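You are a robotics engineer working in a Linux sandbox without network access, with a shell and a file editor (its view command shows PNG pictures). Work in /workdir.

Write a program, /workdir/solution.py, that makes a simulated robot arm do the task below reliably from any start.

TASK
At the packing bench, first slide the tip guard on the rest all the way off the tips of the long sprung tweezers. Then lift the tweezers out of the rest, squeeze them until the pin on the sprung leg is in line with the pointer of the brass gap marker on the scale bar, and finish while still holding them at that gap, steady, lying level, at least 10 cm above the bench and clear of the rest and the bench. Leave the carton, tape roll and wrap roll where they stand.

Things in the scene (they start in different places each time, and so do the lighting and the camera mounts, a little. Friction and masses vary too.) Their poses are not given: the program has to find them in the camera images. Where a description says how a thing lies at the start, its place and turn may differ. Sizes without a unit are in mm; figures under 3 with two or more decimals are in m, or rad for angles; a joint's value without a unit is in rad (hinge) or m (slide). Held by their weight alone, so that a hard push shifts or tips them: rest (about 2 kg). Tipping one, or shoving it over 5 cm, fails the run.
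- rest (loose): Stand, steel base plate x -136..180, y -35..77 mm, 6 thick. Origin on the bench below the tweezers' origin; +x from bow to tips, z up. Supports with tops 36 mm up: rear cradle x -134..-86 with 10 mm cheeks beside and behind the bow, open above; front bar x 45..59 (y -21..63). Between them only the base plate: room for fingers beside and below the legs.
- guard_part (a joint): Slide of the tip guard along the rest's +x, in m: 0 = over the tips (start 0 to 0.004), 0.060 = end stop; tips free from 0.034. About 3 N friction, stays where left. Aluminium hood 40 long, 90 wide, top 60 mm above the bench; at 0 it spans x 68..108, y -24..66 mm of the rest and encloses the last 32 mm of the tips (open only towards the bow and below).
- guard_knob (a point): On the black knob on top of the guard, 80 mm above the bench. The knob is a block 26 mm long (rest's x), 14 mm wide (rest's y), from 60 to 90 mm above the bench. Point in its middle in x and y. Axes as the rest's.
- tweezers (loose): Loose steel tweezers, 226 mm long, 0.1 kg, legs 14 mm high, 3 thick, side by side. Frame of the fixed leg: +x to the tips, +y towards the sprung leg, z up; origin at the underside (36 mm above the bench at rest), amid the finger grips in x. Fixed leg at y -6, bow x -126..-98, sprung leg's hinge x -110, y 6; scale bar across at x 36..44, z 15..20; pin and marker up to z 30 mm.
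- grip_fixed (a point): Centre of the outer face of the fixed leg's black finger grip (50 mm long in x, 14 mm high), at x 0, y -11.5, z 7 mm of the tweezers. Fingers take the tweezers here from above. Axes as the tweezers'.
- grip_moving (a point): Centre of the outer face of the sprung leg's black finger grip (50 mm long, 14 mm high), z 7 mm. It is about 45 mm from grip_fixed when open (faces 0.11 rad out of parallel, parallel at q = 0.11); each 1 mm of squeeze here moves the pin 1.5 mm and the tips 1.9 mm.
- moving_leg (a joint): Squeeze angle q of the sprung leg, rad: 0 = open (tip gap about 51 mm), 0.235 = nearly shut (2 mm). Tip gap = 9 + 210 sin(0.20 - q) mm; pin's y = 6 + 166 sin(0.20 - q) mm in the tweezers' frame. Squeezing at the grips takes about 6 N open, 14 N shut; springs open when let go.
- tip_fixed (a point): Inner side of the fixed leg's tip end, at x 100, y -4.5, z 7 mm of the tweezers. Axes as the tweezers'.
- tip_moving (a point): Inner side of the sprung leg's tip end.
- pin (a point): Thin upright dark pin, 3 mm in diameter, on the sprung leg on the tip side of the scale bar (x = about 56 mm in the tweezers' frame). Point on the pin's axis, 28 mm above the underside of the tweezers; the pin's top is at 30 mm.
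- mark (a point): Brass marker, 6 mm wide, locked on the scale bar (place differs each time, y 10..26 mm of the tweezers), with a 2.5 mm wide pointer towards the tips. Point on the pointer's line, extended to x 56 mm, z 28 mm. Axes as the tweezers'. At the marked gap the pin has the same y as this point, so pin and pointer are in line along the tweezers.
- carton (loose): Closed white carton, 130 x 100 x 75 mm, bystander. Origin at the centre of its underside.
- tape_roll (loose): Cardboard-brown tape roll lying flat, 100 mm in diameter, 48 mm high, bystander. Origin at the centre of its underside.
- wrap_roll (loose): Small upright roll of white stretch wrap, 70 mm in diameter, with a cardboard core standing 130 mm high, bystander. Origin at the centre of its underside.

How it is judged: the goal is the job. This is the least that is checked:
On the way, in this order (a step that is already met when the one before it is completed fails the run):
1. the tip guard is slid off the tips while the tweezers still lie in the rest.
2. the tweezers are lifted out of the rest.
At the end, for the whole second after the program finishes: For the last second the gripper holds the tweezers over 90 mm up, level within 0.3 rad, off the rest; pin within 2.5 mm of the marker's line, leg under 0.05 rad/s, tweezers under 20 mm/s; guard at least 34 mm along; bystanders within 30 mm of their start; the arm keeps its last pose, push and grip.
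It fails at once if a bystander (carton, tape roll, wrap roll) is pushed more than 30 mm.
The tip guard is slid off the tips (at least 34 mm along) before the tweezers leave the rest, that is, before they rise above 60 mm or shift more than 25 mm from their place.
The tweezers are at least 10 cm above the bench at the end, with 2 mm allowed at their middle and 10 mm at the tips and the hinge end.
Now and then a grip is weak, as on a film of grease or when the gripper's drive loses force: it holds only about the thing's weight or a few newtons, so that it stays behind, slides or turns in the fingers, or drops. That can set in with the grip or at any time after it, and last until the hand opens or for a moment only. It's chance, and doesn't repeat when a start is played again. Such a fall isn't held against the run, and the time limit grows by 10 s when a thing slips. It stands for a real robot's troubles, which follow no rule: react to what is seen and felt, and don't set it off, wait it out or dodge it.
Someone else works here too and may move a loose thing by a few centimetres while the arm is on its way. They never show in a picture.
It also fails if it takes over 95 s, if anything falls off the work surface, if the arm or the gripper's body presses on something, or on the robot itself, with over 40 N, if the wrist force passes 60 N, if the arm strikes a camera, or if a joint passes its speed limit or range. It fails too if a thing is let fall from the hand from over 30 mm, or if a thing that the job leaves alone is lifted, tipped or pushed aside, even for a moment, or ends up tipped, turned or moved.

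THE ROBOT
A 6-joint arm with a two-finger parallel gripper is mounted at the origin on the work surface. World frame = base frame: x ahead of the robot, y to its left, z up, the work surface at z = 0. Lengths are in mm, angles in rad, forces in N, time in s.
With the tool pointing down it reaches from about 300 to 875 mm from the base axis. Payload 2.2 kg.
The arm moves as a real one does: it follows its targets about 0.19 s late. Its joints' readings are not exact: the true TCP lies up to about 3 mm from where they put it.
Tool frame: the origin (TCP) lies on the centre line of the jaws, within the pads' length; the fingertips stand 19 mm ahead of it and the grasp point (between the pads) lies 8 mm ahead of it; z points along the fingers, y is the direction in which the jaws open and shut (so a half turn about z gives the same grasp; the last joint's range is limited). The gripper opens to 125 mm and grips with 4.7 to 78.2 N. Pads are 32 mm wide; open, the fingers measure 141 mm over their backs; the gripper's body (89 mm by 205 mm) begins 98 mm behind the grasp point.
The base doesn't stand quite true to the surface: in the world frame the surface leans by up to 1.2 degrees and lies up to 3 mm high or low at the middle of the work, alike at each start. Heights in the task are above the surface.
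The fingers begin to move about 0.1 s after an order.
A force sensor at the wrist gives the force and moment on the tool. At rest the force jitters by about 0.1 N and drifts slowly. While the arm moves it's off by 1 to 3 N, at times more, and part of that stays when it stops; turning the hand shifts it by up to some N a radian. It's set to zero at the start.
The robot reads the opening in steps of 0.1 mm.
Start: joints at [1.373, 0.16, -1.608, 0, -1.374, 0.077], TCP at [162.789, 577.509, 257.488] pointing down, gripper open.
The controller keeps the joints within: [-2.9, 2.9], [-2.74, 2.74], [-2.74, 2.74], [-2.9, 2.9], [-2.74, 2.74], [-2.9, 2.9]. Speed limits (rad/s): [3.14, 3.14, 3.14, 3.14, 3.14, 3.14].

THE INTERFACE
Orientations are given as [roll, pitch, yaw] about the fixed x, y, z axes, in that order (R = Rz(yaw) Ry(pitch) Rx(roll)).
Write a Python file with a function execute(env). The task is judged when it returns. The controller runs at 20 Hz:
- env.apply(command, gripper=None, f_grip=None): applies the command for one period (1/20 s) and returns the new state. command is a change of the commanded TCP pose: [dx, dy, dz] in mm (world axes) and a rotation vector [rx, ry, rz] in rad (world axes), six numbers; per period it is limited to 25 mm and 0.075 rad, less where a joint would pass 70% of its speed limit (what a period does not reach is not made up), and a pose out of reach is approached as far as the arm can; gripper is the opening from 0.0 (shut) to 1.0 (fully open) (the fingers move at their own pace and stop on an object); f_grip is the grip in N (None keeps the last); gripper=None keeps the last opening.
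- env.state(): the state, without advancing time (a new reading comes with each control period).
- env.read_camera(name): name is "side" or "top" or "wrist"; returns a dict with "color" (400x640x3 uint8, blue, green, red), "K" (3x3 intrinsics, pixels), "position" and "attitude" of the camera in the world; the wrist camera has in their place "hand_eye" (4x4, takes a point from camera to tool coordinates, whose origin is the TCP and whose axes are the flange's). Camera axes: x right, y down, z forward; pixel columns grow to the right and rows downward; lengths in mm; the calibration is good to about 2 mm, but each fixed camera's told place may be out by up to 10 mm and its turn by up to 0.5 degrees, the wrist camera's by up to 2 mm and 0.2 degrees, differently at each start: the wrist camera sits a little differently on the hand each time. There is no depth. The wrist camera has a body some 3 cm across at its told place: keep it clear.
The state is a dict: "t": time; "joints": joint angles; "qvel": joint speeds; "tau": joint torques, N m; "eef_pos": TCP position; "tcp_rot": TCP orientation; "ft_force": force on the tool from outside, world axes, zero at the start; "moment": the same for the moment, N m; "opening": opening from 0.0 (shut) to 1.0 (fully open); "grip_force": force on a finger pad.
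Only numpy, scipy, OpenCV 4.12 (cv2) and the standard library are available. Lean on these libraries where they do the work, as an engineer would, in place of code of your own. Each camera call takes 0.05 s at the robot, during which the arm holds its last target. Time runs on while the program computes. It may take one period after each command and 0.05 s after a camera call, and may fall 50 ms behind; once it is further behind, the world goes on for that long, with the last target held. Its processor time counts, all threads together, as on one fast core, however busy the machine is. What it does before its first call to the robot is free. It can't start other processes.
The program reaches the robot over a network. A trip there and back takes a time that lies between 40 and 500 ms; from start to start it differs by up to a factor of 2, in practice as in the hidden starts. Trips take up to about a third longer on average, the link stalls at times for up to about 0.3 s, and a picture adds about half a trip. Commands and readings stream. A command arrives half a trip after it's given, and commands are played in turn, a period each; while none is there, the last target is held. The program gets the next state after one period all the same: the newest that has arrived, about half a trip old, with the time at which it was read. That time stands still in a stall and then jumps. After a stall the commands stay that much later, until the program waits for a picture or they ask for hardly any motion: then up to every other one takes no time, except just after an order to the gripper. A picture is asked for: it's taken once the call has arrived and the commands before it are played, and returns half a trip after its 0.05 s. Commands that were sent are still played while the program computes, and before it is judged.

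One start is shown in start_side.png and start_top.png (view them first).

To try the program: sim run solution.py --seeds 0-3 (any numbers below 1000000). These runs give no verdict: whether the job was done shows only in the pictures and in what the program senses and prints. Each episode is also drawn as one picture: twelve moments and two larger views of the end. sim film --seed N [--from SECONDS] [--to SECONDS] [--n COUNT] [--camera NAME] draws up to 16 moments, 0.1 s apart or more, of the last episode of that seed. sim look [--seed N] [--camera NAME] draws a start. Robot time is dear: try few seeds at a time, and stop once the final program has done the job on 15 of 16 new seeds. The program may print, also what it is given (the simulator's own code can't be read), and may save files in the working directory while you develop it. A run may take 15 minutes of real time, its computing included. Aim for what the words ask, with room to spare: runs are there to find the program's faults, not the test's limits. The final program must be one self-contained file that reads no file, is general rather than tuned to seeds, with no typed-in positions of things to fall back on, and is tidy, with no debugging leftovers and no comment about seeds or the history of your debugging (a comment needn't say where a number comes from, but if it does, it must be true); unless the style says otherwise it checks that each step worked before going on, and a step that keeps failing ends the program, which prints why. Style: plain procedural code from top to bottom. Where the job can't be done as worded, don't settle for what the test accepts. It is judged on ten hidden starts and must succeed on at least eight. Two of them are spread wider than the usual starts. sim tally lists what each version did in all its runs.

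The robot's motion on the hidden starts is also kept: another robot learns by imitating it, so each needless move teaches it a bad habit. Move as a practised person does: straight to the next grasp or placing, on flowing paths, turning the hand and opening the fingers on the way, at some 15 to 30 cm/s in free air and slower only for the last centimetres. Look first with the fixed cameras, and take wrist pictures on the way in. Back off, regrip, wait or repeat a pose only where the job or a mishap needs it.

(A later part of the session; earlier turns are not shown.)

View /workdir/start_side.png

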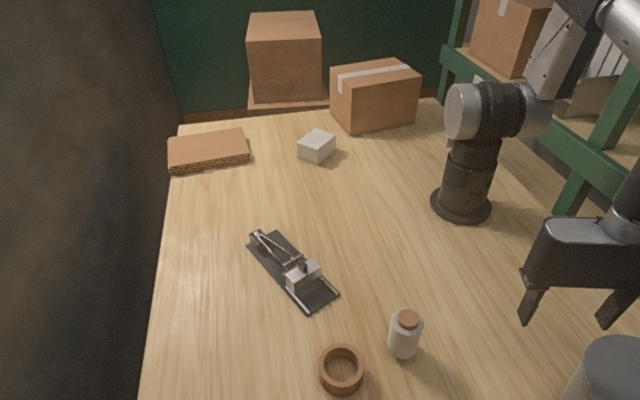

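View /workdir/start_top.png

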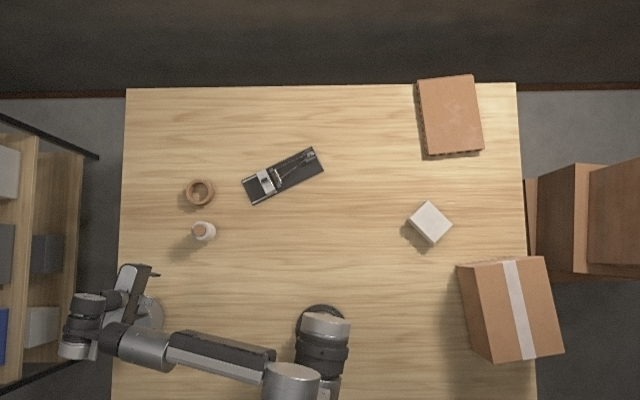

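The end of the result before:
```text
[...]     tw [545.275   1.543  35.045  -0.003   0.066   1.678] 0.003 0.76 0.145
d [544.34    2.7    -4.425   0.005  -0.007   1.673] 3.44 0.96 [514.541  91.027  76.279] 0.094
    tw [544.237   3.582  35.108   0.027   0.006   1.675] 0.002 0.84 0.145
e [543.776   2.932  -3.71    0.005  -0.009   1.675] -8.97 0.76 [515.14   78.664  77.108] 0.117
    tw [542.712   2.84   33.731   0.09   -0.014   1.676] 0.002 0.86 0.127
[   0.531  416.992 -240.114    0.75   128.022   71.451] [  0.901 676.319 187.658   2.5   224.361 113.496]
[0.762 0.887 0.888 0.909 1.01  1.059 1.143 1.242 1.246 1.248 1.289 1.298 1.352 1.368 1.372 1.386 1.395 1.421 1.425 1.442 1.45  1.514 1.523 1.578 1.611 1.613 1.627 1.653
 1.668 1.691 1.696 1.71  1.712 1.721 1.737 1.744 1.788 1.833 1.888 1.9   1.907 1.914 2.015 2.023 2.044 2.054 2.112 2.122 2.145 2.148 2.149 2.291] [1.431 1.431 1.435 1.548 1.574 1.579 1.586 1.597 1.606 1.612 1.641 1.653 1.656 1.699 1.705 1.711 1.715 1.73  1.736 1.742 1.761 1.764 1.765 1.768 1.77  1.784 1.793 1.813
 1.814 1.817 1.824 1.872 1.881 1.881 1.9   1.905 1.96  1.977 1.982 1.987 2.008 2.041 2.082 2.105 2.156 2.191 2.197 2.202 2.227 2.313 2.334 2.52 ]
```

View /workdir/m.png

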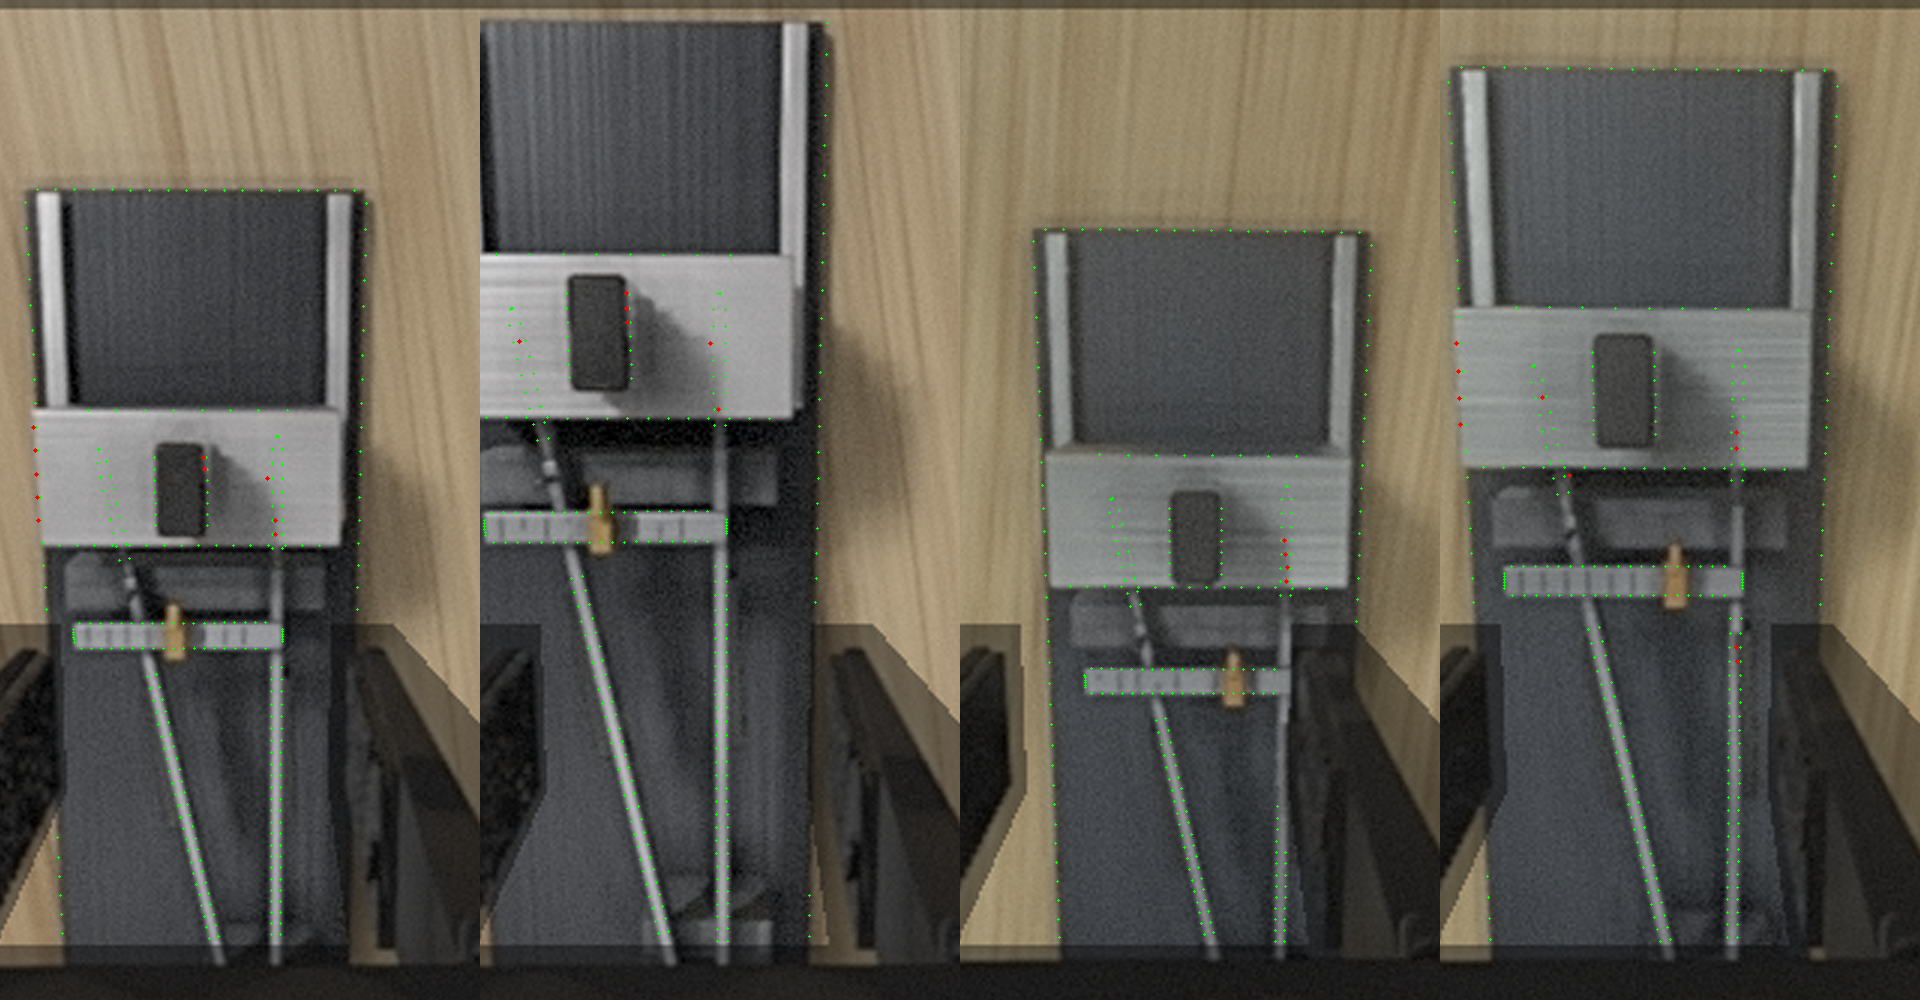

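```bash
cd /workdir; cat > t2.py <<'E'
from t1 import *
log,pics,o,a=pickle.load(open(sorted(glob.glob('d/p1_*'))[0],'rb'));top=pics[0][2]
r=[];ims=[]
for i in range(8,60):
    top['color']=cv2.imread(f'pics/look_{i}.png');v=make_view(top,None);sc,g,b=rest_from_top(v);r.append((sc,*P(g)[[0,1,5]],max(b),min(b)))
    im=top['color'].copy();cv2.polylines(im,[project(v,place(g,[(180,-35,6),(-136,-35,6),(-136,77,6),(180,77,6)])).astype(np.int32)],False,(0,255,0));ims.append(im[70:300,140:500])
r=np.array(r);print(np.sort(r[:,1]).round(),np.sort(r[:,2]).round(),np.sort(r[:,3]),np.sort(r[:,0]),sep='\n')
k=[*np.argsort(r[:,0])[:5],*np.argsort(r[:,2])[:5],*np.argsort(-r[:,3])[:5]]
cv2.imwrite('m.png',np.vstack([np.hstack([ims[i] for i in k[j:j+5]]) for j in (0,5,10)]));print(k)
E
python3 t2.py
cat > t3.py <<'E'
from t1 import *
import vis
for j,f in enumerate(sorted(glob.glob('d/p1_*'))):
    log,pics,o,a=pickle.load(open(f,'rb'))
    for mode in ('warm','red','tint'):
      for tag,n,c,s0,s1 in pics:
        if tag not in ('a2','b','c'): continue
        v=make_view(c,s1)
        if mode=='red': v['warm']=cv2.GaussianBlur(c['color'][...,2].astype(np.float32),(0,0),.7)
        if mode=='tint': v['warm']=v['tint']*200
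        T,s,q=rest_from_wrist(v,pose(o,(0,0,a)));print(mode,tag,P(T),round(s,2),round(q,2),place(T,(88+s,21,80)))
    # triangulate marker
    A=np.zeros((3,3));b=np.zeros(3);rays=[]
    for tag,n,c,s0,s1 in pics:
        if tag not in ('a2','b','c','d','e'): continue
        v=make_view(c,s1);u=project(v,place(T,(42,18,66)));x,y=u.astype(int)
        w=np.maximum(v['warm'][y-20:y+20,x-20:x+20]-30,0);m=cv2.moments(w);u=np.array([x-20+m['m10']/m['m00'],y-20+m['m01']/m['m00'],1])
        Tc=np.linalg.inv(v['from_world']);d=Tc[:3,:3]@np.linalg.solve(v['K'],u);d/=np.linalg.norm(d);M=np.eye(3)-np.outer(d,d);A+=M;b+=M@Tc[:3,3];rays.append((M,Tc[:3,3]))
    X=np.linalg.solve(A,b);print('marker',X,[np.linalg.norm(M@(X-p)).round(2) for M,p in rays])
E
python3 t3.py
```

View /workdir/m.png

```text
[429. 442. 446. 458. 460. 464. 487. 490. 494. 494. 505. 510. 511. 511. 514. 516. 518. 520. 523. 525. 526. 527. 538. 543. 544. 560. 567. 568. 571. 573. 575. 593. 594.
 596. 600. 601. 604. 605. 607. 612. 626. 641. 642. 644. 649. 652. 655. 658. 660. 672. 682. 685.]
[-256. -235. -227. -211. -207. -192. -186. -161. -155. -149. -135. -131. -103.  -98.  -91.  -80.  -73.  -69.  -68.  -58.  -56.  -55.  -55.  -46.  -45.  -45.  -42.  -30.
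  -26.  -19.   -9.   -4.    0.    3.   10.   11.   17.   22.   25.   35.   38.   51.   53.   60.   74.   79.  137.  140.  143.  149.  149.  164.]
[0.75  0.875 1.    1.025 1.075 1.075 1.15  1.175 1.225 1.25  1.25  1.25  1.275 1.3   1.325 1.325 1.375 1.375 1.375 1.4   1.4   1.45  1.475 1.5   1.525 1.525 1.525 1.525
 1.55  1.625 1.65  1.675 1.725 1.725 1.75  1.775 1.825 1.825 1.85  1.85  1.875 1.925 1.925 1.95  2.    2.    2.025 2.075 2.2   2.225 2.25  2.5  ]
[0.519 0.565 0.582 0.597 0.613 0.679 0.687 0.694 0.714 0.746 0.771 0.785 0.793 0.799 0.801 0.817 0.819 0.824 0.829 0.83  0.831 0.831 0.833 0.836 0.84  0.84  0.843 0.843
 0.844 0.849 0.849 0.852 0.853 0.855 0.856 0.858 0.858 0.861 0.866 0.866 0.866 0.868 0.868 0.869 0.869 0.869 0.871 0.877 0.878 0.882 0.884 0.891]
[np.int64(12), np.int64(45), np.int64(33), np.int64(37), np.int64(50), np.int64(26), np.int64(41), np.int64(42), np.int64(15), np.int64(23), np.int64(38), np.int64(9), np.int64(28), np.int64(45), np.int64(36)]
warm a2 [680.488  35.221  -4.819   0.008  -0.003   1.41 ] 3.34 1.0 [674.923 128.413  75.605]
warm b [680.474  35.232  -4.798   0.008  -0.003   1.41 ] 3.37 0.98 [674.997 128.437  75.653]
warm c [681.05   35.146  -4.636   0.007   0.      1.41 ] 2.92 0.96 [675.421 128.164  75.508]
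red a2 [680.341  35.788  -5.253   0.01    0.007   1.412] 2.14 0.96 [674.812 128.568  74.288]
red b [680.648  35.941  -4.255   0.01    0.019   1.413] 1.26 0.94 [674.9   128.736  74.263]
red c [680.875  35.488  -4.726   0.009   0.012   1.411] 1.56 0.96 [675.263 128.098  74.354]
tint a2 [680.922  37.794 -14.394   0.007   0.07    1.423] -4.52 0.88 [673.778 128.717  59.717]
tint b [679.719  36.444 -16.735   0.008   0.014   1.413] -1.09 0.86 [673.435 126.606  62.169]
tint c [679.838  34.2   -15.641   0.007   0.014   1.412] -1.25 0.87 [673.568 124.167  63.306]
marker [662.412  82.53   59.308] [np.float64(0.24), np.float64(0.3), np.float64(0.72), np.float64(0.3), np.float64(0.86)]
warm a2 [544.853   3.213  -4.759   0.005   0.      1.675] 2.75 1.0 [514.943  91.33   75.347]
warm b [544.335   3.027  -7.176   0.005  -0.02    1.671] 3.79 1.0 [514.795  90.715  74.703]
warm c [544.643   3.172  -7.524   0.008  -0.02    1.672] 2.99 0.98 [515.366  90.032  74.446]
red a2 [544.708   3.71   -4.493   0.006   0.009   1.675] 1.7 1.0 [514.907  91.467  74.869]
red b [544.431   3.45   -5.557   0.006  -0.003   1.674] 2.47 1.0 [514.751  91.123  74.807]
red c [544.438   3.347  -7.671   0.009  -0.018   1.671] 2.54 0.92 [515.352  89.96   74.125]
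tint a2 [545.026   5.103 -14.553   0.005   0.066   1.684] -4.39 0.97 [514.565  90.938  59.848]
tint b [544.408   3.587 -15.115   0.006   0.02    1.678] -1.13 0.97 [514.537  89.327  63.273]
tint c [545.429   1.585 -10.349   0.006   0.046   1.68 ] -2.08 0.98 [515.273  88.358  65.709]
marker [530.377  42.843  59.233] [np.float64(0.22), np.float64(0.32), np.float64(0.69), np.float64(0.13), np.float64(0.88)]
```

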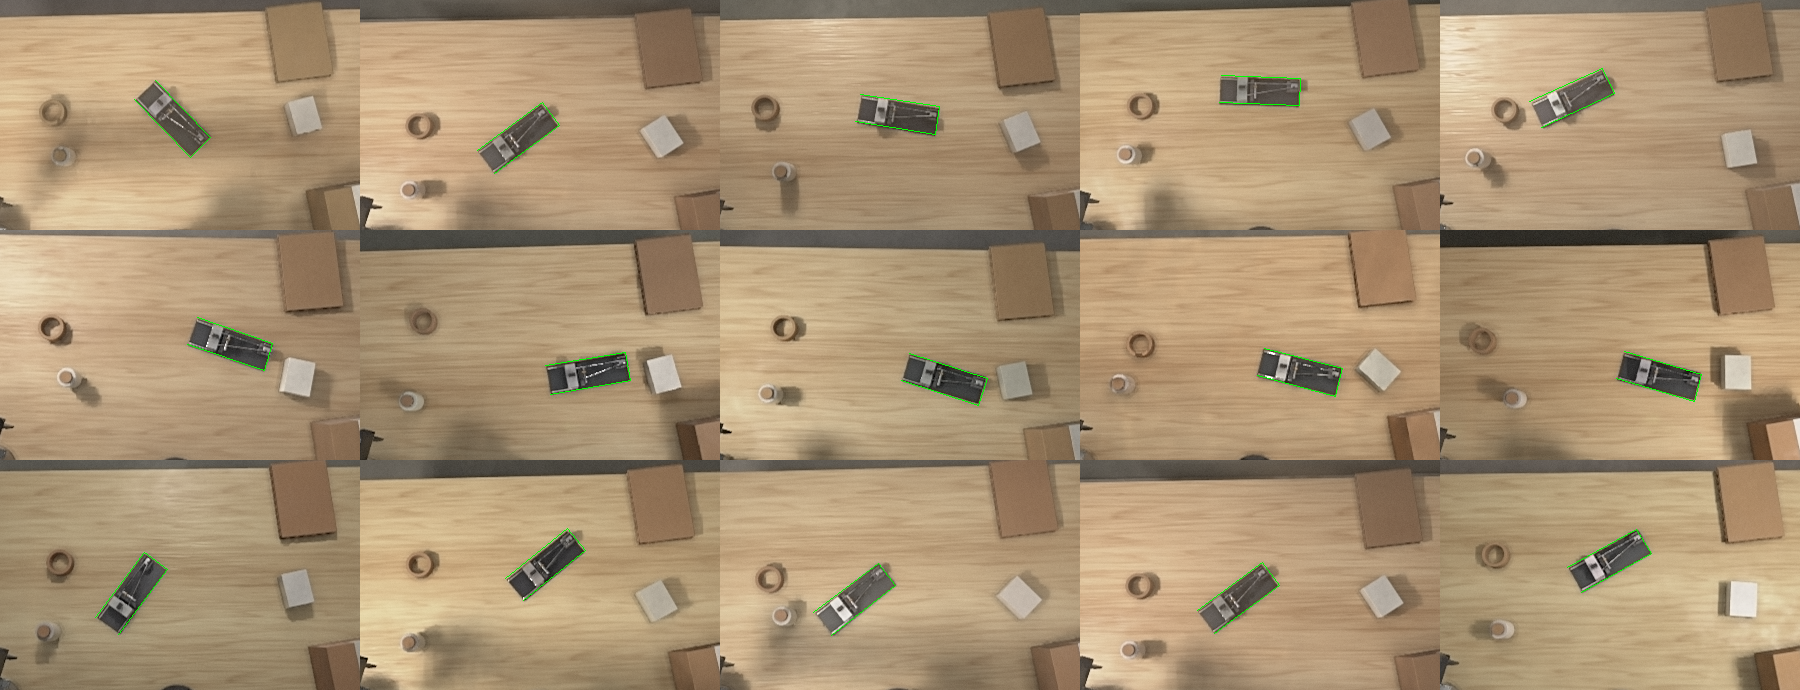

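```bash
cd /workdir; sed -i 's/0.1 \* scale \* x\] , x/0.5 * scale * x], x/; s/(-7.5, 56.0), 20.0/(-7.7, 56.7), 20.0/' vis.py
cat > harness.py <<'E'


import pickle as _pk, time as _tm
class _Log:
    def __init__(s, env): s.env=env; s.log=[]; s.pics=[]
    def state(s): return s.env.state()
    def apply(s,c,gripper=None,f_grip=None):
        st=s.env.apply(c,gripper,f_grip); s.log.append((np.array(c),gripper,f_grip,st)); return st
    def read_camera(s,n):
        a=s.env.state(); c=s.env.read_camera(n); s.pics.append((len(s.log),n,c,a,s.env.state())); return c
_execute=execute
def execute(env):
    e=_Log(env)
    try: _execute(e)
    finally:
        name='d/r_%d.pkl'%int(_tm.time()*1000); print(name)
        _pk.dump((e.log,e.pics),open(name,'wb'))
E
cat > ctl0.py <<'E'

from scipy.signal.windows import hann
def send(arm, T, gap=None, force=None):
    turn = Rotation.from_matrix(T[:3, :3] @ arm["target"][:3, :3].T).as_rotvec()
    state = arm["env"].apply(np.r_[T[:3, 3] - arm["target"][:3, 3], turn], None if gap is None else gap / STROKE, force)
    arm["target"] = T
    return state

def glide(arm, goal, via=(), speed=270.0, gap=None):
    start = arm["target"]
    curve = BPoly(np.array([start[:3, 3], *via, goal[:3, 3]])[:, None], [0, 1])(np.linspace(0, 1, 200))
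    length = np.r_[0, np.cumsum(np.linalg.norm(np.diff(curve, axis=0), axis=1))]
    turn = Rotation.from_matrix(goal[:3, :3] @ start[:3, :3].T).as_rotvec()
    cruise = int(np.ceil(max(length[-1] / speed, np.linalg.norm(turn) / 0.8, 0.05) / 0.05))
    pace = np.convolve(np.ones(cruise), hann(12)[1:-1])
    for share in np.cumsum(pace) / pace.sum():
        T = np.eye(4)
        T[:3, :3] = Rotation.from_rotvec(share * turn).as_matrix() @ start[:3, :3]
        T[:3, 3] = [np.interp(share * length[-1], length, c) for c in curve.T]
        send(arm, T, gap)
def hold(arm,t,gap=None,force=None):
    for _ in range(int(t*20)): send(arm,arm['target'],gap,force)
def look(arm,name='wrist'):
    c=arm['env'].read_camera(name); return make_view(c,arm['env'].state())
def hand(T,p): return T@pose(p,(np.pi,0,0))
def P(T): return np.r_[T[:3,3],Rotation.from_matrix(T[:3,:3]).as_euler('xyz')].round(3)
def execute(env):
    np.set_printoptions(precision=3,suppress=True,linewidth=170)
    arm={'env':env,'target':pose((162.789,577.509,257.488),(np.pi,0,1.296))}
    sc,rest,_=rest_from_top(look(arm,'top'));print(P(rest))
    glide(arm,hand(rest,(40,21,160)),[place(rest,(40,21,260))],gap=55)
    rest,s,q=rest_from_wrist(look(arm),rest);print(P(rest),s,q)
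    rest=pose(place(rest,(88,21,60))-place(pose(rpy=(0,0,yaw_of(rest))),(88,21,60)),(0,0,yaw_of(rest)))
    glide(arm,hand(rest,(88+s,21,89)),[place(rest,(88+s,21,130))],speed=160)
    hold(arm,1.2,0,20)
    look(arm)
    glide(arm,hand(rest,(88+56,21,89)),speed=90)
    hold(arm,.6)
    hold(arm,.3,66)
    glide(arm,hand(rest,(10,8,125)),[place(rest,(144,21,135))],speed=220)
    v=look(arm)
    r2,s,q=rest_from_wrist(v,rest);print(P(r2),s,q)
    W,qq,q=tweezers_from_wrist(v,rest@pose((0,0,36)),16,.1);print(P(W),qq,q)
    W=pose(W[:3,3],(0,0,yaw_of(W)))
    glide(arm,hand(W,(0,8.5,14)),[place(W,(0,8.5,50))],speed=150)
    for g in np.linspace(66,40,10): send(arm,arm['target'],g,30)
    hold(arm,1); look(arm)
    glide(arm,hand(W,(0,8.5,104)),speed=150)
    hold(arm,1); look(arm)
    for g in (36,32,28,25):
        hold(arm,1,g); look(arm)
E
cat vis.py ctl0.py harness.py > dev.py; sim run dev.py --seeds 2-3
cat > sh2.py <<'E'
import pickle,sys,cv2,numpy as np,glob
from scipy.spatial.transform import Rotation as R
np.set_printoptions(precision=2,suppress=True,linewidth=170)
f=sys.argv[1] if 'pkl' in sys.argv[1] else sorted(glob.glob('d/r_*'))[int(sys.argv[1])]
log,pics=pickle.load(open(f,'rb'))
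c=np.array([162.789,577.509,257.488]);g0=None
t0,t1=(float(sys.argv[2]),float(sys.argv[3])) if len(sys.argv)>3 else (0,0)
for i,(d,g,fg,s) in enumerate(log):
    c=c+d[:3]; g0=g if g is not None else g0
    if any(p[0]==i for p in pics) and t0<s['t']<t1: print('  PIC')
    if i%int(sys.argv[4] if len(sys.argv)>4 else 2)==0 and t0<s['t']<t1: print('%.2f'%s['t'],c,s['eef_pos'],s['ft_force'],s['moment'],'%.1f %.1f %.1f'%(g0*125,s['opening']*125,s['grip_force']))
ims=[p[2]['color'] for p in pics if p[1]=='wrist']
while len(ims)%3: ims.append(ims[0]*0)
cv2.imwrite('m.png',np.vstack([np.hstack(ims[i:i+3]) for i in range(0,len(ims),3)]))
E
python3 sh2.py -1 4 30
```

View /workdir/m.png

```text
seed 2: ran (23.76 s, 0.19 s of it while the program computed)
  peaks (forces smoothed over 0.04 s; joint_speed as a share of its limit): {'wrist_N': 14.18, 'joint_speed': 0.19}
  printed:
    [514.774 -30.287   0.      0.      0.      0.9  ]
    [512.356 -34.469  -9.956  -0.002   0.004   0.924] 1.7478086832468787 1.0
    [505.668 -39.747  -6.132  -0.001  -0.004   0.911] 55.1977944975606 0.9393939393939394
    [505.795 -38.814  32.704   0.013   0.026   0.91 ] 0.0007552689086910789 0.9516129032258065
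    d/r_1799213854424.pkl
seed 3: ran (24.31 s, 0.23 s of it while the program computed)
  peaks (forces smoothed over 0.04 s; joint_speed as a share of its limit): {'wrist_N': 12.88, 'joint_speed': 0.21}
  printed:
    [492.955 -37.249   0.      0.      0.      1.4  ]
    [497.359 -30.177 -11.012   0.004   0.003   1.43 ] 3.3736780127371686 0.9903846153846154
    [496.239 -19.197  -6.666   0.005   0.002   1.422] 39.990352686419804 0.9285714285714286
    [494.434 -36.136  34.297   0.008   0.029   1.422] 0.00020370694156536263 0.989247311827957
    d/r_1799213854239.pkl
seed 2 drawn, picture: /workdir/pics/film_5_2.png
seed 3 drawn, picture: /workdir/pics/film_5_3.png
2 run
4.04 [523.48  14.49 159.56] [523.75  14.84 161.53] [ 0.15 -0.76 -0.06] [-0.03 -0.01 -0.01] 55.0 55.0 0.0
4.15 [525.19  16.81 156.9 ] [523.82  14.59 161.1 ] [-0.29 -0.55  0.36] [-0.02 -0.03 -0.01] 55.0 55.0 0.0
4.26 [529.16  22.21 150.32] [523.39  14.33 160.49] [ 0.07 -0.64  0.23] [-0.02  0.   -0.02] 55.0 55.0 0.0
4.36 [534.72  29.76 139.91] [523.33  14.16 160.27] [-0.15 -0.64  0.17] [-0.02 -0.01 -0.  ] 55.0 55.0 0.0
4.43 [540.3   37.35 127.21] [523.43  14.17 160.09] [-0.1  -0.53  0.35] [-0.01  0.01 -0.01] 55.0 55.0 0.0
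4.54 [544.91  43.61 113.32] [523.98  14.27 158.47] [-0.82 -1.29  0.99] [-0.09 -0.02 -0.01] 55.0 55.0 0.0
4.65 [548.04  47.85  99.01] [525.66  17.66 153.22] [-0.78 -1.61  1.04] [-0.04  0.05 -0.01] 55.0 55.0 0.0
4.76 [549.38  49.68  87.23] [531.01  24.35 145.31] [ 0.43 -0.43  0.81] [-0.02 -0.01 -0.03] 55.0 55.0 0.0
4.85 [549.65  50.05  80.71] [535.87  30.93 136.11] [ 0.05  0.4  -0.25] [-0.01 -0.03 -0.01] 55.0 55.0 0.0
4.95 [549.67  50.07  78.8 ] [540.84  38.   123.73] [-0.19 -0.38 -0.54] [-0.01 -0.02 -0.  ] 55.0 55.0 0.0
5.06 [549.67  50.07  78.69] [545.04  44.13 108.88] [-0.34 -0.55 -0.73] [ 0.03 -0.05 -0.  ] 0.0 55.0 0.0
5.16 [549.67  50.07  78.69] [547.41  47.67  96.45] [-0.99 -0.9  -0.88] [ 0.01  0.02 -0.01] 0.0 55.0 0.0
5.24 [549.67  50.07  78.69] [549.95  49.25  89.4 ] [ 0.6  -0.05 -0.62] [ 0.   -0.08 -0.01] 0.0 55.0 0.0
5.35 [549.67  50.07  78.69] [549.82  49.81  82.79] [-0.42 -0.32 -0.9 ] [-0.01 -0.01 -0.01] 0.0 55.0 0.0
5.44 [549.67  50.07  78.69] [549.9   49.94  80.55] [-0.56 -0.23  0.01] [-0.03 -0.01 -0.01] 0.0 53.0 0.0
5.55 [549.67  50.07  78.69] [550.34  50.07  79.97] [-0.42 -0.59  0.01] [-0.01 -0.02  0.  ] 0.0 29.5 0.0
5.65 [549.67  50.07  78.69] [548.34  51.63  79.7 ] [-5.38  3.23  6.91] [ 0.85  1.34 -0.35] 0.0 13.9 20.0
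5.74 [549.67  50.07  78.69] [548.33  51.64  79.7 ] [-4.78  1.94  6.93] [ 0.54  1.27 -0.38] 0.0 13.9 20.0
5.83 [549.67  50.07  78.69] [548.32  51.64  79.69] [-5.    1.93  6.99] [ 0.54  1.27 -0.36] 0.0 13.9 20.0
5.96 [549.67  50.07  78.69] [548.33  51.63  79.7 ] [-5.43  2.87  7.17] [ 0.81  1.37 -0.37] 0.0 13.9 20.0
6.05 [549.67  50.07  78.69] [548.34  51.64  79.7 ] [-5.55  2.73  7.29] [ 0.75  1.34 -0.38] 0.0 13.9 20.0
6.16 [549.67  50.07  78.69] [548.33  51.63  79.7 ] [-5.32  2.88  7.21] [ 0.78  1.34 -0.37] 0.0 13.9 20.0
  PIC
6.78 [549.71  50.12  78.69] [548.33  51.62  79.69] [-5.29  2.52  7.11] [ 0.77  1.35 -0.37] 0.0 13.9 20.0
6.88 [550.31  50.91  78.69] [548.34  51.63  79.7 ] [-5.19  2.71  7.11] [ 0.78  1.35 -0.37] 0.0 13.9 20.0
6.97 [552.37  53.65  78.69] [548.34  51.63  79.7 ] [-5.21  2.68  7.15] [ 0.78  1.35 -0.36] 0.0 13.9 20.0
7.08 [556.16  58.67  78.69] [548.33  51.63  79.7 ] [-5.1   2.83  7.19] [ 0.78  1.35 -0.36] 0.0 13.9 20.0
7.17 [560.98  65.06  78.69] [548.34  51.63  79.71] [-5.14  2.91  7.13] [ 0.77  1.36 -0.36] 0.0 13.9 20.0
7.28 [566.01  71.72  78.69] [548.34  51.65  79.67] [-5.67  1.46 10.57] [ 0.55  1.45 -0.37] 0.0 13.9 20.0
7.36 [571.04  78.39  78.69] [548.63  52.01  79.65] [-7.24  0.39 13.18] [ 0.21  1.66 -0.36] 0.0 13.9 20.0
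7.48 [575.86  84.78  78.69] [551.71  55.94  79.62] [-6.44 -0.06 12.16] [ 0.21  1.6  -0.35] 0.0 13.9 20.0
7.56 [579.64  89.8   78.69] [554.47  59.45  79.6 ] [-5.86 -0.13 12.52] [ 0.16  1.58 -0.35] 0.0 13.9 20.0
7.68 [581.71  92.53  78.69] [560.26  66.81  79.55] [-5.76 -1.09 12.12] [ 0.08  1.48 -0.36] 0.0 13.9 20.0
7.77 [582.31  93.33  78.69] [564.22  71.86  79.51] [-6.7   0.05 11.29] [ 0.05  1.42 -0.37] 0.0 13.9 20.0
7.88 [582.35  93.38  78.69] [569.26  78.25  79.47] [-5.93 -1.22 11.63] [ 0.    1.37 -0.36] 0.0 13.9 20.0
7.98 [582.35  93.38  78.69] [574.22  84.57  79.42] [-5.38 -0.21 11.89] [-0.02  1.31 -0.39] 0.0 13.9 20.0
8.07 [582.35  93.38  78.69] [577.54  88.78  79.4 ] [-5.15 -0.09 12.16] [-0.05  1.26 -0.37] 0.0 13.9 20.0
8.18 [582.35  93.38  78.69] [579.71  91.55  79.38] [-4.56 -0.96 11.22] [-0.07  1.22 -0.39] 0.0 14.0 20.0
8.28 [582.35  93.38  78.69] [580.61  92.7   79.37] [-4.77 -0.99 10.98] [-0.1   1.2  -0.39] 0.0 13.9 20.0
8.38 [582.35  93.38  78.69] [580.91  93.07  79.37] [-4.68 -1.05 10.96] [-0.11  1.19 -0.38] 0.0 13.9 20.0
8.47 [582.35  93.38  78.69] [580.98  93.15  79.37] [-4.32 -1.09 10.75] [-0.1   1.21 -0.39] 66.0 13.9 20.0
8.57 [582.35  93.38  78.69] [581.    93.18  79.37] [-4.4  -1.05 10.75] [-0.11  1.2  -0.35] 66.0 13.9 20.0
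8.68 [582.35  93.38  78.69] [581.01  93.18  79.38] [-4.42 -0.91 10.73] [-0.1   1.2  -0.38] 66.0 13.9 20.0
8.77 [582.35  93.38  78.85] [581.01  93.19  79.37] [-4.61 -1.08 10.58] [-0.1   1.21 -0.37] 66.0 13.9 20.0
8.88 [582.28  93.27  81.43] [581.9   93.39  79.01] [ 0.95 -1.27  0.  ] [-0.02 -0.13 -0.1 ] 66.0 16.0 0.0
8.98 [581.09  91.32  90.  ] [581.27  93.19  77.74] [-1.38 -0.93 -0.2 ] [-0.03  0.1   0.  ] 66.0 39.5 0.0
9.08 [575.45  82.13 102.  ] [581.8   93.26  78.08] [-0.51 -0.56  0.  ] [-0.02  0.01 -0.01] 66.0 61.4 0.0
9.18 [565.54  65.94 110.28] [581.78  93.17  78.01] [-0.56 -0.75 -0.37] [-0.02  0.02 -0.01] 66.0 65.3 0.0
9.28 [554.43  47.81 114.42] [582.16  93.37  78.64] [ 0.28 -0.79 -0.52] [-0.   -0.05 -0.01] 66.0 65.9 0.0
9.37 [543.14  29.38 116.16] [580.75  92.95  80.96] [-0.09 -0.2  -1.  ] [-0.02 -0.01 -0.  ] 66.0 66.0 0.0
9.47 [531.9   11.03 116.44] [579.76  90.95  91.09] [ 1.22  1.15 -0.94] [ 0.13 -0.03  0.01] 66.0 66.0 0.0
9.57 [521.93  -5.24 115.85] [576.62  81.38 103.48] [ 2.11 -0.83  0.06] [ 0.11 -0.12 -0.  ] 66.0 66.0 0.0
9.67 [515.27 -16.12 115.13] [567.91  67.26 110.52] [0.73 0.31 0.58] [-0.02 -0.02 -0.01] 66.0 66.0 0.0
9.78 [512.48 -20.67 114.75] [556.71  48.46 115.8 ] [-0.2  -1.75  0.08] [-0.01 -0.02 -0.02] 66.0 66.0 0.0
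9.88 [512.02 -21.42 114.69] [545.62  30.21 118.07] [-0.65  0.25 -0.13] [-0.01 -0.   -0.  ] 66.0 66.0 0.0
  PIC
10.63 [511.81 -21.62 114.18] [512.25 -21.01 114.66] [-0.35 -0.59 -0.46] [-0.02 -0.01 -0.01] 66.0 66.0 0.0
10.74 [510.61 -22.75 111.09] [512.16 -21.17 114.67] [-0.13 -0.34 -0.17] [-0.01 -0.01 -0.01] 66.0 66.0 0.0
10.84 [507.95 -25.25 103.56] [512.11 -21.31 114.68] [-0.19 -0.72 -0.08] [-0.   -0.01 -0.01] 66.0 66.0 0.0
10.94 [504.58 -28.42  91.94] [512.09 -21.41 114.7 ] [-0.17 -0.64 -0.04] [-0.   -0.02 -0.02] 66.0 66.0 0.0
11.04 [501.72 -31.12  78.4 ] [512.09 -21.52 114.59] [-0.03 -0.48  0.2 ] [ 0.   -0.01 -0.02] 66.0 66.0 0.0
11.14 [499.94 -32.79  65.  ] [511.97 -21.99 113.64] [-0.16 -0.17  0.11] [-0.   -0.02 -0.01] 66.0 66.0 0.0
11.24 [499.23 -33.46  54.34] [511.05 -23.39 110.25] [-0.21 -0.77  1.31] [-0.01 -0.03 -0.01] 66.0 66.0 0.0
11.33 [499.09 -33.59  48.5 ] [508.64 -25.63 102.9 ] [-1.44 -0.96 -0.17] [-0.01 -0.03 -0.02] 66.0 66.0 0.0
11.44 [499.08 -33.6   46.81] [504.64 -28.77  90.1 ] [ 0.27 -0.67  0.63] [-0.02  0.01  0.  ] 66.0 66.0 0.0
11.53 [499.08 -33.6   46.7 ] [501.74 -31.01  78.19] [-0.18 -0.72 -0.36] [-0.03  0.02 -0.01] 66.0 66.0 0.0
11.65 [499.08 -33.6   46.7 ] [499.86 -32.65  64.23] [-0.16 -1.11 -0.71] [-0.02 -0.01 -0.01] 60.2 66.0 0.0
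11.75 [499.08 -33.6   46.7 ] [498.79 -33.3   54.85] [ 0.23 -0.13 -0.18] [-0.04 -0.   -0.01] 54.4 66.0 0.0
11.84 [499.08 -33.6   46.7 ] [498.68 -33.5   49.98] [-0.02 -1.14 -0.47] [-0.03 -0.   -0.02] 48.7 66.0 0.0
11.95 [499.08 -33.6   46.7 ] [499.27 -33.5   47.99] [-0.07 -0.63  0.66] [-0.01 -0.02 -0.01] 42.9 66.0 0.0
12.03 [499.08 -33.6   46.7 ] [499.61 -33.49  47.62] [ 0.06 -0.72  0.19] [-0.01 -0.02 -0.02] 40.0 63.1 0.0
12.13 [499.08 -33.6   46.7 ] [499.59 -33.45  47.38] [ 0.07 -0.33 -0.04] [0.09 0.03 0.  ] 40.0 57.7 0.3
12.25 [499.08 -33.6   46.7 ] [499.29 -33.46  47.11] [-0.03 -0.46  0.18] [ 0.04  0.02 -0.01] 40.0 51.0 0.1
12.34 [499.08 -33.6   46.7 ] [499.34 -33.48  46.97] [ 0.02 -0.77  0.83] [ 0.01 -0.    0.01] 40.0 45.6 6.5
12.44 [499.08 -33.6   46.7 ] [499.48 -33.48  46.97] [ 0.13 -0.59  0.64] [ 0.02 -0.04 -0.  ] 40.0 41.1 7.9
12.53 [499.08 -33.6   46.7 ] [499.53 -33.52  46.97] [ 0.02 -0.49  0.77] [ 0.05 -0.03 -0.02] 40.0 40.3 8.2
12.64 [499.08 -33.6   46.7 ] [499.57 -33.57  46.98] [-0.14 -0.31  1.41] [ 0.12 -0.03 -0.01] 40.0 40.2 8.1
12.74 [499.08 -33.6   46.7 ] [499.57 -33.56  46.97] [-0.04 -0.    1.52] [ 0.15 -0.05 -0.02] 40.0 40.2 8.1
12.84 [499.08 -33.6   46.7 ] [499.56 -33.57  46.96] [0.28 0.05 2.19] [ 0.16 -0.04 -0.01] 40.0 40.2 8.2
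12.93 [499.08 -33.6   46.7 ] [499.56 -33.57  46.95] [0.09 0.05 2.63] [ 0.17 -0.06 -0.01] 40.0 40.2 8.2
  PIC
13.56 [499.08 -33.6   46.81] [499.56 -33.58  46.93] [0.02 0.12 4.61] [ 0.22 -0.05 -0.01] 40.0 40.2 8.1
13.67 [499.08 -33.6   48.61] [499.56 -33.57  46.92] [0.3  0.26 5.47] [ 0.23 -0.1  -0.02] 40.0 40.2 8.1
13.76 [499.08 -33.6   54.77] [499.56 -33.58  46.92] [0.31 0.24 5.45] [ 0.23 -0.11 -0.02] 40.0 40.2 8.1
13.87 [499.08 -33.6   66.07] [499.55 -33.57  46.92] [0.38 0.34 5.41] [ 0.23 -0.1  -0.01] 40.0 40.2 8.1
13.97 [499.08 -33.6   80.45] [499.55 -33.57  46.92] [0.29 0.31 5.61] [ 0.24 -0.11 -0.01] 40.0 40.2 8.1
14.07 [499.08 -33.6   95.45] [499.55 -33.57  46.93] [0.49 0.22 4.81] [ 0.23 -0.12 -0.01] 40.0 40.2 8.1
14.16 [499.08 -33.6  110.35] [497.11 -33.72  47.41] [ 0.68 -0.79 -1.16] [ 0.02  0.01 -0.01] 40.0 40.2 8.0
14.27 [499.08 -33.6  123.55] [495.12 -33.69  54.03] [-1.12  0.34 -2.67] [ 0.02  0.01 -0.02] 40.0 40.2 8.0
14.36 [499.08 -33.6  132.39] [496.66 -33.68  65.4 ] [ 0.15 -1.05 -1.94] [ 0.02 -0.03 -0.01] 40.0 40.2 8.0
14.46 [499.08 -33.6  136.09] [498.67 -33.64  80.49] [-0.32 -0.21 -1.67] [-0.   -0.04 -0.01] 40.0 40.2 8.0
14.55 [499.08 -33.6  136.7 ] [499.2  -33.59  94.3 ] [-1.32 -0.37 -2.23] [-0.01 -0.03 -0.01] 40.0 40.2 8.0
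14.65 [499.08 -33.6  136.7 ] [499.45 -33.57 108.85] [-0.86  0.57 -0.2 ] [ 0.01 -0.01 -0.01] 40.0 40.2 8.0
14.75 [499.08 -33.6  136.7 ] [499.81 -33.57 121.5 ] [ 0.07 -0.6   0.43] [ 0.01 -0.02  0.01] 40.0 40.2 8.0
14.86 [499.08 -33.6  136.7 ] [499.85 -33.57 130.63] [-0.11 -0.22 -0.62] [-0.   -0.03 -0.  ] 40.0 40.2 8.0
14.96 [499.08 -33.6  136.7 ] [499.32 -33.56 134.3 ] [-0.79 -0.93 -0.73] [ 0.01 -0.02 -0.01] 40.0 40.2 8.0
15.07 [499.08 -33.6  136.7 ] [498.67 -33.58 135.35] [-0.57 -0.4  -0.88] [ 0.01 -0.01  0.  ] 40.0 40.2 8.0
15.15 [499.08 -33.6  136.7 ] [498.54 -33.58 135.66] [-0.52 -0.24 -1.07] [ 0.01 -0.02 -0.03] 40.0 40.2 8.0
15.26 [499.08 -33.6  136.7 ] [498.69 -33.58 136.04] [-0.67 -0.25 -1.31] [ 0.01 -0.02 -0.02] 40.0 40.2 8.0
15.36 [499.08 -33.6  136.7 ] [498.82 -33.57 136.3 ] [-0.4  -0.18 -1.05] [-0.   -0.03 -0.01] 40.0 40.2 8.0
15.46 [499.08 -33.6  136.7 ] [498.92 -33.57 136.45] [-0.27 -0.32 -1.19] [-0.   -0.03 -0.  ] 40.0 40.2 8.0
15.55 [499.08 -33.6  136.7 ] [498.98 -33.57 136.56] [-0.21 -0.3  -1.04] [-0.   -0.03 -0.02] 40.0 40.2 8.0
  PIC
16.20 [499.08 -33.6  136.7 ] [499.07 -33.57 136.69] [-0.41 -0.2  -0.98] [ 0.   -0.04 -0.01] 36.0 40.2 8.0
16.30 [499.08 -33.6  136.7 ] [499.07 -33.57 136.68] [-0.3  -0.33 -0.95] [ 0.   -0.01 -0.02] 36.0 40.2 8.0
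16.40 [499.08 -33.6  136.7 ] [499.06 -33.57 136.69] [-0.22 -0.24 -1.14] [ 0.   -0.02 -0.02] 36.0 40.2 8.0
16.50 [499.08 -33.6  136.7 ] [499.08 -33.63 136.69] [ 0.   -0.62 -1.15] [-0.02 -0.05 -0.01] 36.0 39.8 8.2
16.59 [499.08 -33.6  136.7 ] [499.08 -33.66 136.7 ] [-0.15 -0.41 -1.02] [ 0.   -0.04 -0.01] 36.0 36.8 9.1
16.68 [499.08 -33.6  136.7 ] [499.07 -33.67 136.7 ] [-0.52 -0.45 -1.3 ] [-0.   -0.01 -0.01] 36.0 36.3 9.2
16.79 [499.08 -33.6  136.7 ] [499.08 -33.67 136.71] [-0.24 -0.5  -1.22] [ 0.02 -0.02 -0.02] 36.0 36.2 9.3
16.79 [499.08 -33.6  136.7 ] [499.08 -33.67 136.71] [-0.24 -0.5  -1.22] [ 0.02 -0.02 -0.02] 36.0 36.2 9.3
17.00 [499.08 -33.6  136.7 ] [499.08 -33.67 136.71] [-0.27 -0.62 -1.22] [-0.   -0.04  0.01] 36.0 36.2 9.3
17.09 [499.08 -33.6  136.7 ] [499.09 -33.67 136.71] [-0.32 -0.52 -1.11] [ 0.01 -0.02 -0.01] 36.0 36.2 9.3
  PIC
17.72 [499.08 -33.6  136.7 ] [499.08 -33.67 136.7 ] [-0.3  -0.49 -1.22] [ 0.01 -0.03 -0.  ] 32.0 36.2 9.3
17.80 [499.08 -33.6  136.7 ] [499.08 -33.67 136.7 ] [-0.23 -0.56 -1.18] [ 0.01 -0.03 -0.01] 32.0 36.2 9.3
17.90 [499.08 -33.6  136.7 ] [499.08 -33.66 136.7 ] [-0.46 -0.38 -1.23] [-0.   -0.02 -0.  ] 32.0 36.2 9.3
18.02 [499.08 -33.6  136.7 ] [499.08 -33.67 136.7 ] [-0.4  -0.53 -1.17] [ 0.01 -0.03 -0.02] 32.0 36.2 9.3
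18.12 [499.08 -33.6  136.7 ] [499.08 -33.67 136.7 ] [-0.13 -0.44 -1.17] [ 0.02 -0.02 -0.01] 32.0 32.9 10.3
18.23 [499.08 -33.6  136.7 ] [499.09 -33.67 136.71] [-0.24 -0.48 -1.06] [ 0.   -0.02 -0.01] 32.0 32.3 10.5
18.32 [499.08 -33.6  136.7 ] [499.07 -33.67 136.7 ] [-0.27 -0.35 -0.97] [ 0.   -0.02 -0.01] 32.0 32.3 10.5
18.43 [499.08 -33.6  136.7 ] [499.09 -33.67 136.71] [-0.45 -0.36 -1.05] [ 0.01 -0.02 -0.01] 32.0 32.2 10.5
18.51 [499.08 -33.6  136.7 ] [499.08 -33.66 136.7 ] [-0.25 -0.26 -1.4 ] [-0.   -0.02 -0.01] 32.0 32.2 10.5
18.62 [499.08 -33.6  136.7 ] [499.09 -33.67 136.71] [-0.41 -0.42 -1.13] [ 0.   -0.03 -0.  ] 32.0 32.2 10.5
  PIC
19.38 [499.08 -33.6  136.7 ] [499.09 -33.66 136.71] [-0.18 -0.37 -1.22] [-0.   -0.02  0.  ] 28.0 32.2 10.5
19.48 [499.08 -33.6  136.7 ] [499.08 -33.66 136.7 ] [-0.39 -0.17 -1.14] [ 0.01 -0.03 -0.02] 28.0 32.2 10.5
19.57 [499.08 -33.6  136.7 ] [499.08 -33.67 136.71] [-0.32 -0.11 -1.19] [ 0.01 -0.02 -0.  ] 28.0 32.2 10.5
19.69 [499.08 -33.6  136.7 ] [499.08 -33.67 136.71] [-0.31 -0.34 -1.15] [ 0.01 -0.04 -0.01] 28.0 32.2 10.5
19.78 [499.08 -33.6  136.7 ] [499.07 -33.66 136.69] [-0.29 -0.33 -1.16] [ 0.01 -0.04  0.  ] 28.0 28.9 11.6
19.88 [499.08 -33.6  136.7 ] [499.08 -33.67 136.71] [-0.28 -0.18 -1.1 ] [ 0.   -0.02 -0.01] 28.0 28.4 11.7
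19.98 [499.08 -33.6  136.7 ] [499.08 -33.68 136.7 ] [-0.25 -0.26 -1.24] [-0.01 -0.02 -0.01] 28.0 28.3 11.8
20.07 [499.08 -33.6  136.7 ] [499.09 -33.66 136.71] [-0.09 -0.2  -1.07] [ 0.01 -0.03  0.  ] 28.0 28.3 11.8
20.18 [499.08 -33.6  136.7 ] [499.08 -33.67 136.7 ] [-0.45 -0.18 -1.23] [-0.01 -0.02  0.  ] 28.0 28.3 11.8
20.29 [499.08 -33.6  136.7 ] [499.08 -33.67 136.71] [-0.31 -0.41 -1.25] [-0.01 -0.02 -0.01] 28.0 28.3 11.8
  PIC
20.90 [499.08 -33.6  136.7 ] [499.08 -33.67 136.7 ] [-0.35 -0.56 -1.15] [-0.01 -0.02 -0.  ] 25.0 28.3 11.8
21.01 [499.08 -33.6  136.7 ] [499.1  -33.67 136.71] [-0.16 -0.32 -1.25] [-0.02 -0.02 -0.01] 25.0 28.3 11.8
21.10 [499.08 -33.6  136.7 ] [499.08 -33.67 136.71] [-0.1  -0.21 -1.3 ] [ 0.01 -0.02 -0.  ] 25.0 28.3 11.8
21.19 [499.08 -33.6  136.7 ] [499.08 -33.67 136.7 ] [-0.2  -0.31 -1.36] [ 0.01 -0.03 -0.01] 25.0 28.3 11.8
21.30 [499.08 -33.6  136.7 ] [499.07 -33.66 136.7 ] [-0.41 -0.01 -1.4 ] [-0.01 -0.02 -0.  ] 25.0 25.6 12.7
21.41 [499.08 -33.6  136.7 ] [499.09 -33.66 136.71] [-0.17 -0.46 -1.39] [ 0.01 -0.03 -0.  ] 25.0 25.3 12.8
21.51 [499.08 -33.6  136.7 ] [499.07 -33.67 136.7 ] [-0.25 -0.29 -1.45] [-0.   -0.03 -0.01] 25.0 25.3 12.8
21.59 [499.08 -33.6  136.7 ] [499.08 -33.67 136.71] [-0.27 -0.44 -1.23] [-0.   -0.03 -0.  ] 25.0 25.3 12.8
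21.69 [499.08 -33.6  136.7 ] [499.08 -33.67 136.7 ] [-0.19 -0.28 -1.36] [ 0.01 -0.03 -0.01] 25.0 25.3 12.8
21.80 [499.08 -33.6  136.7 ] [499.09 -33.66 136.71] [-0.24 -0.4  -1.33] [-0.01 -0.03 -0.01] 25.0 25.3 12.8
```

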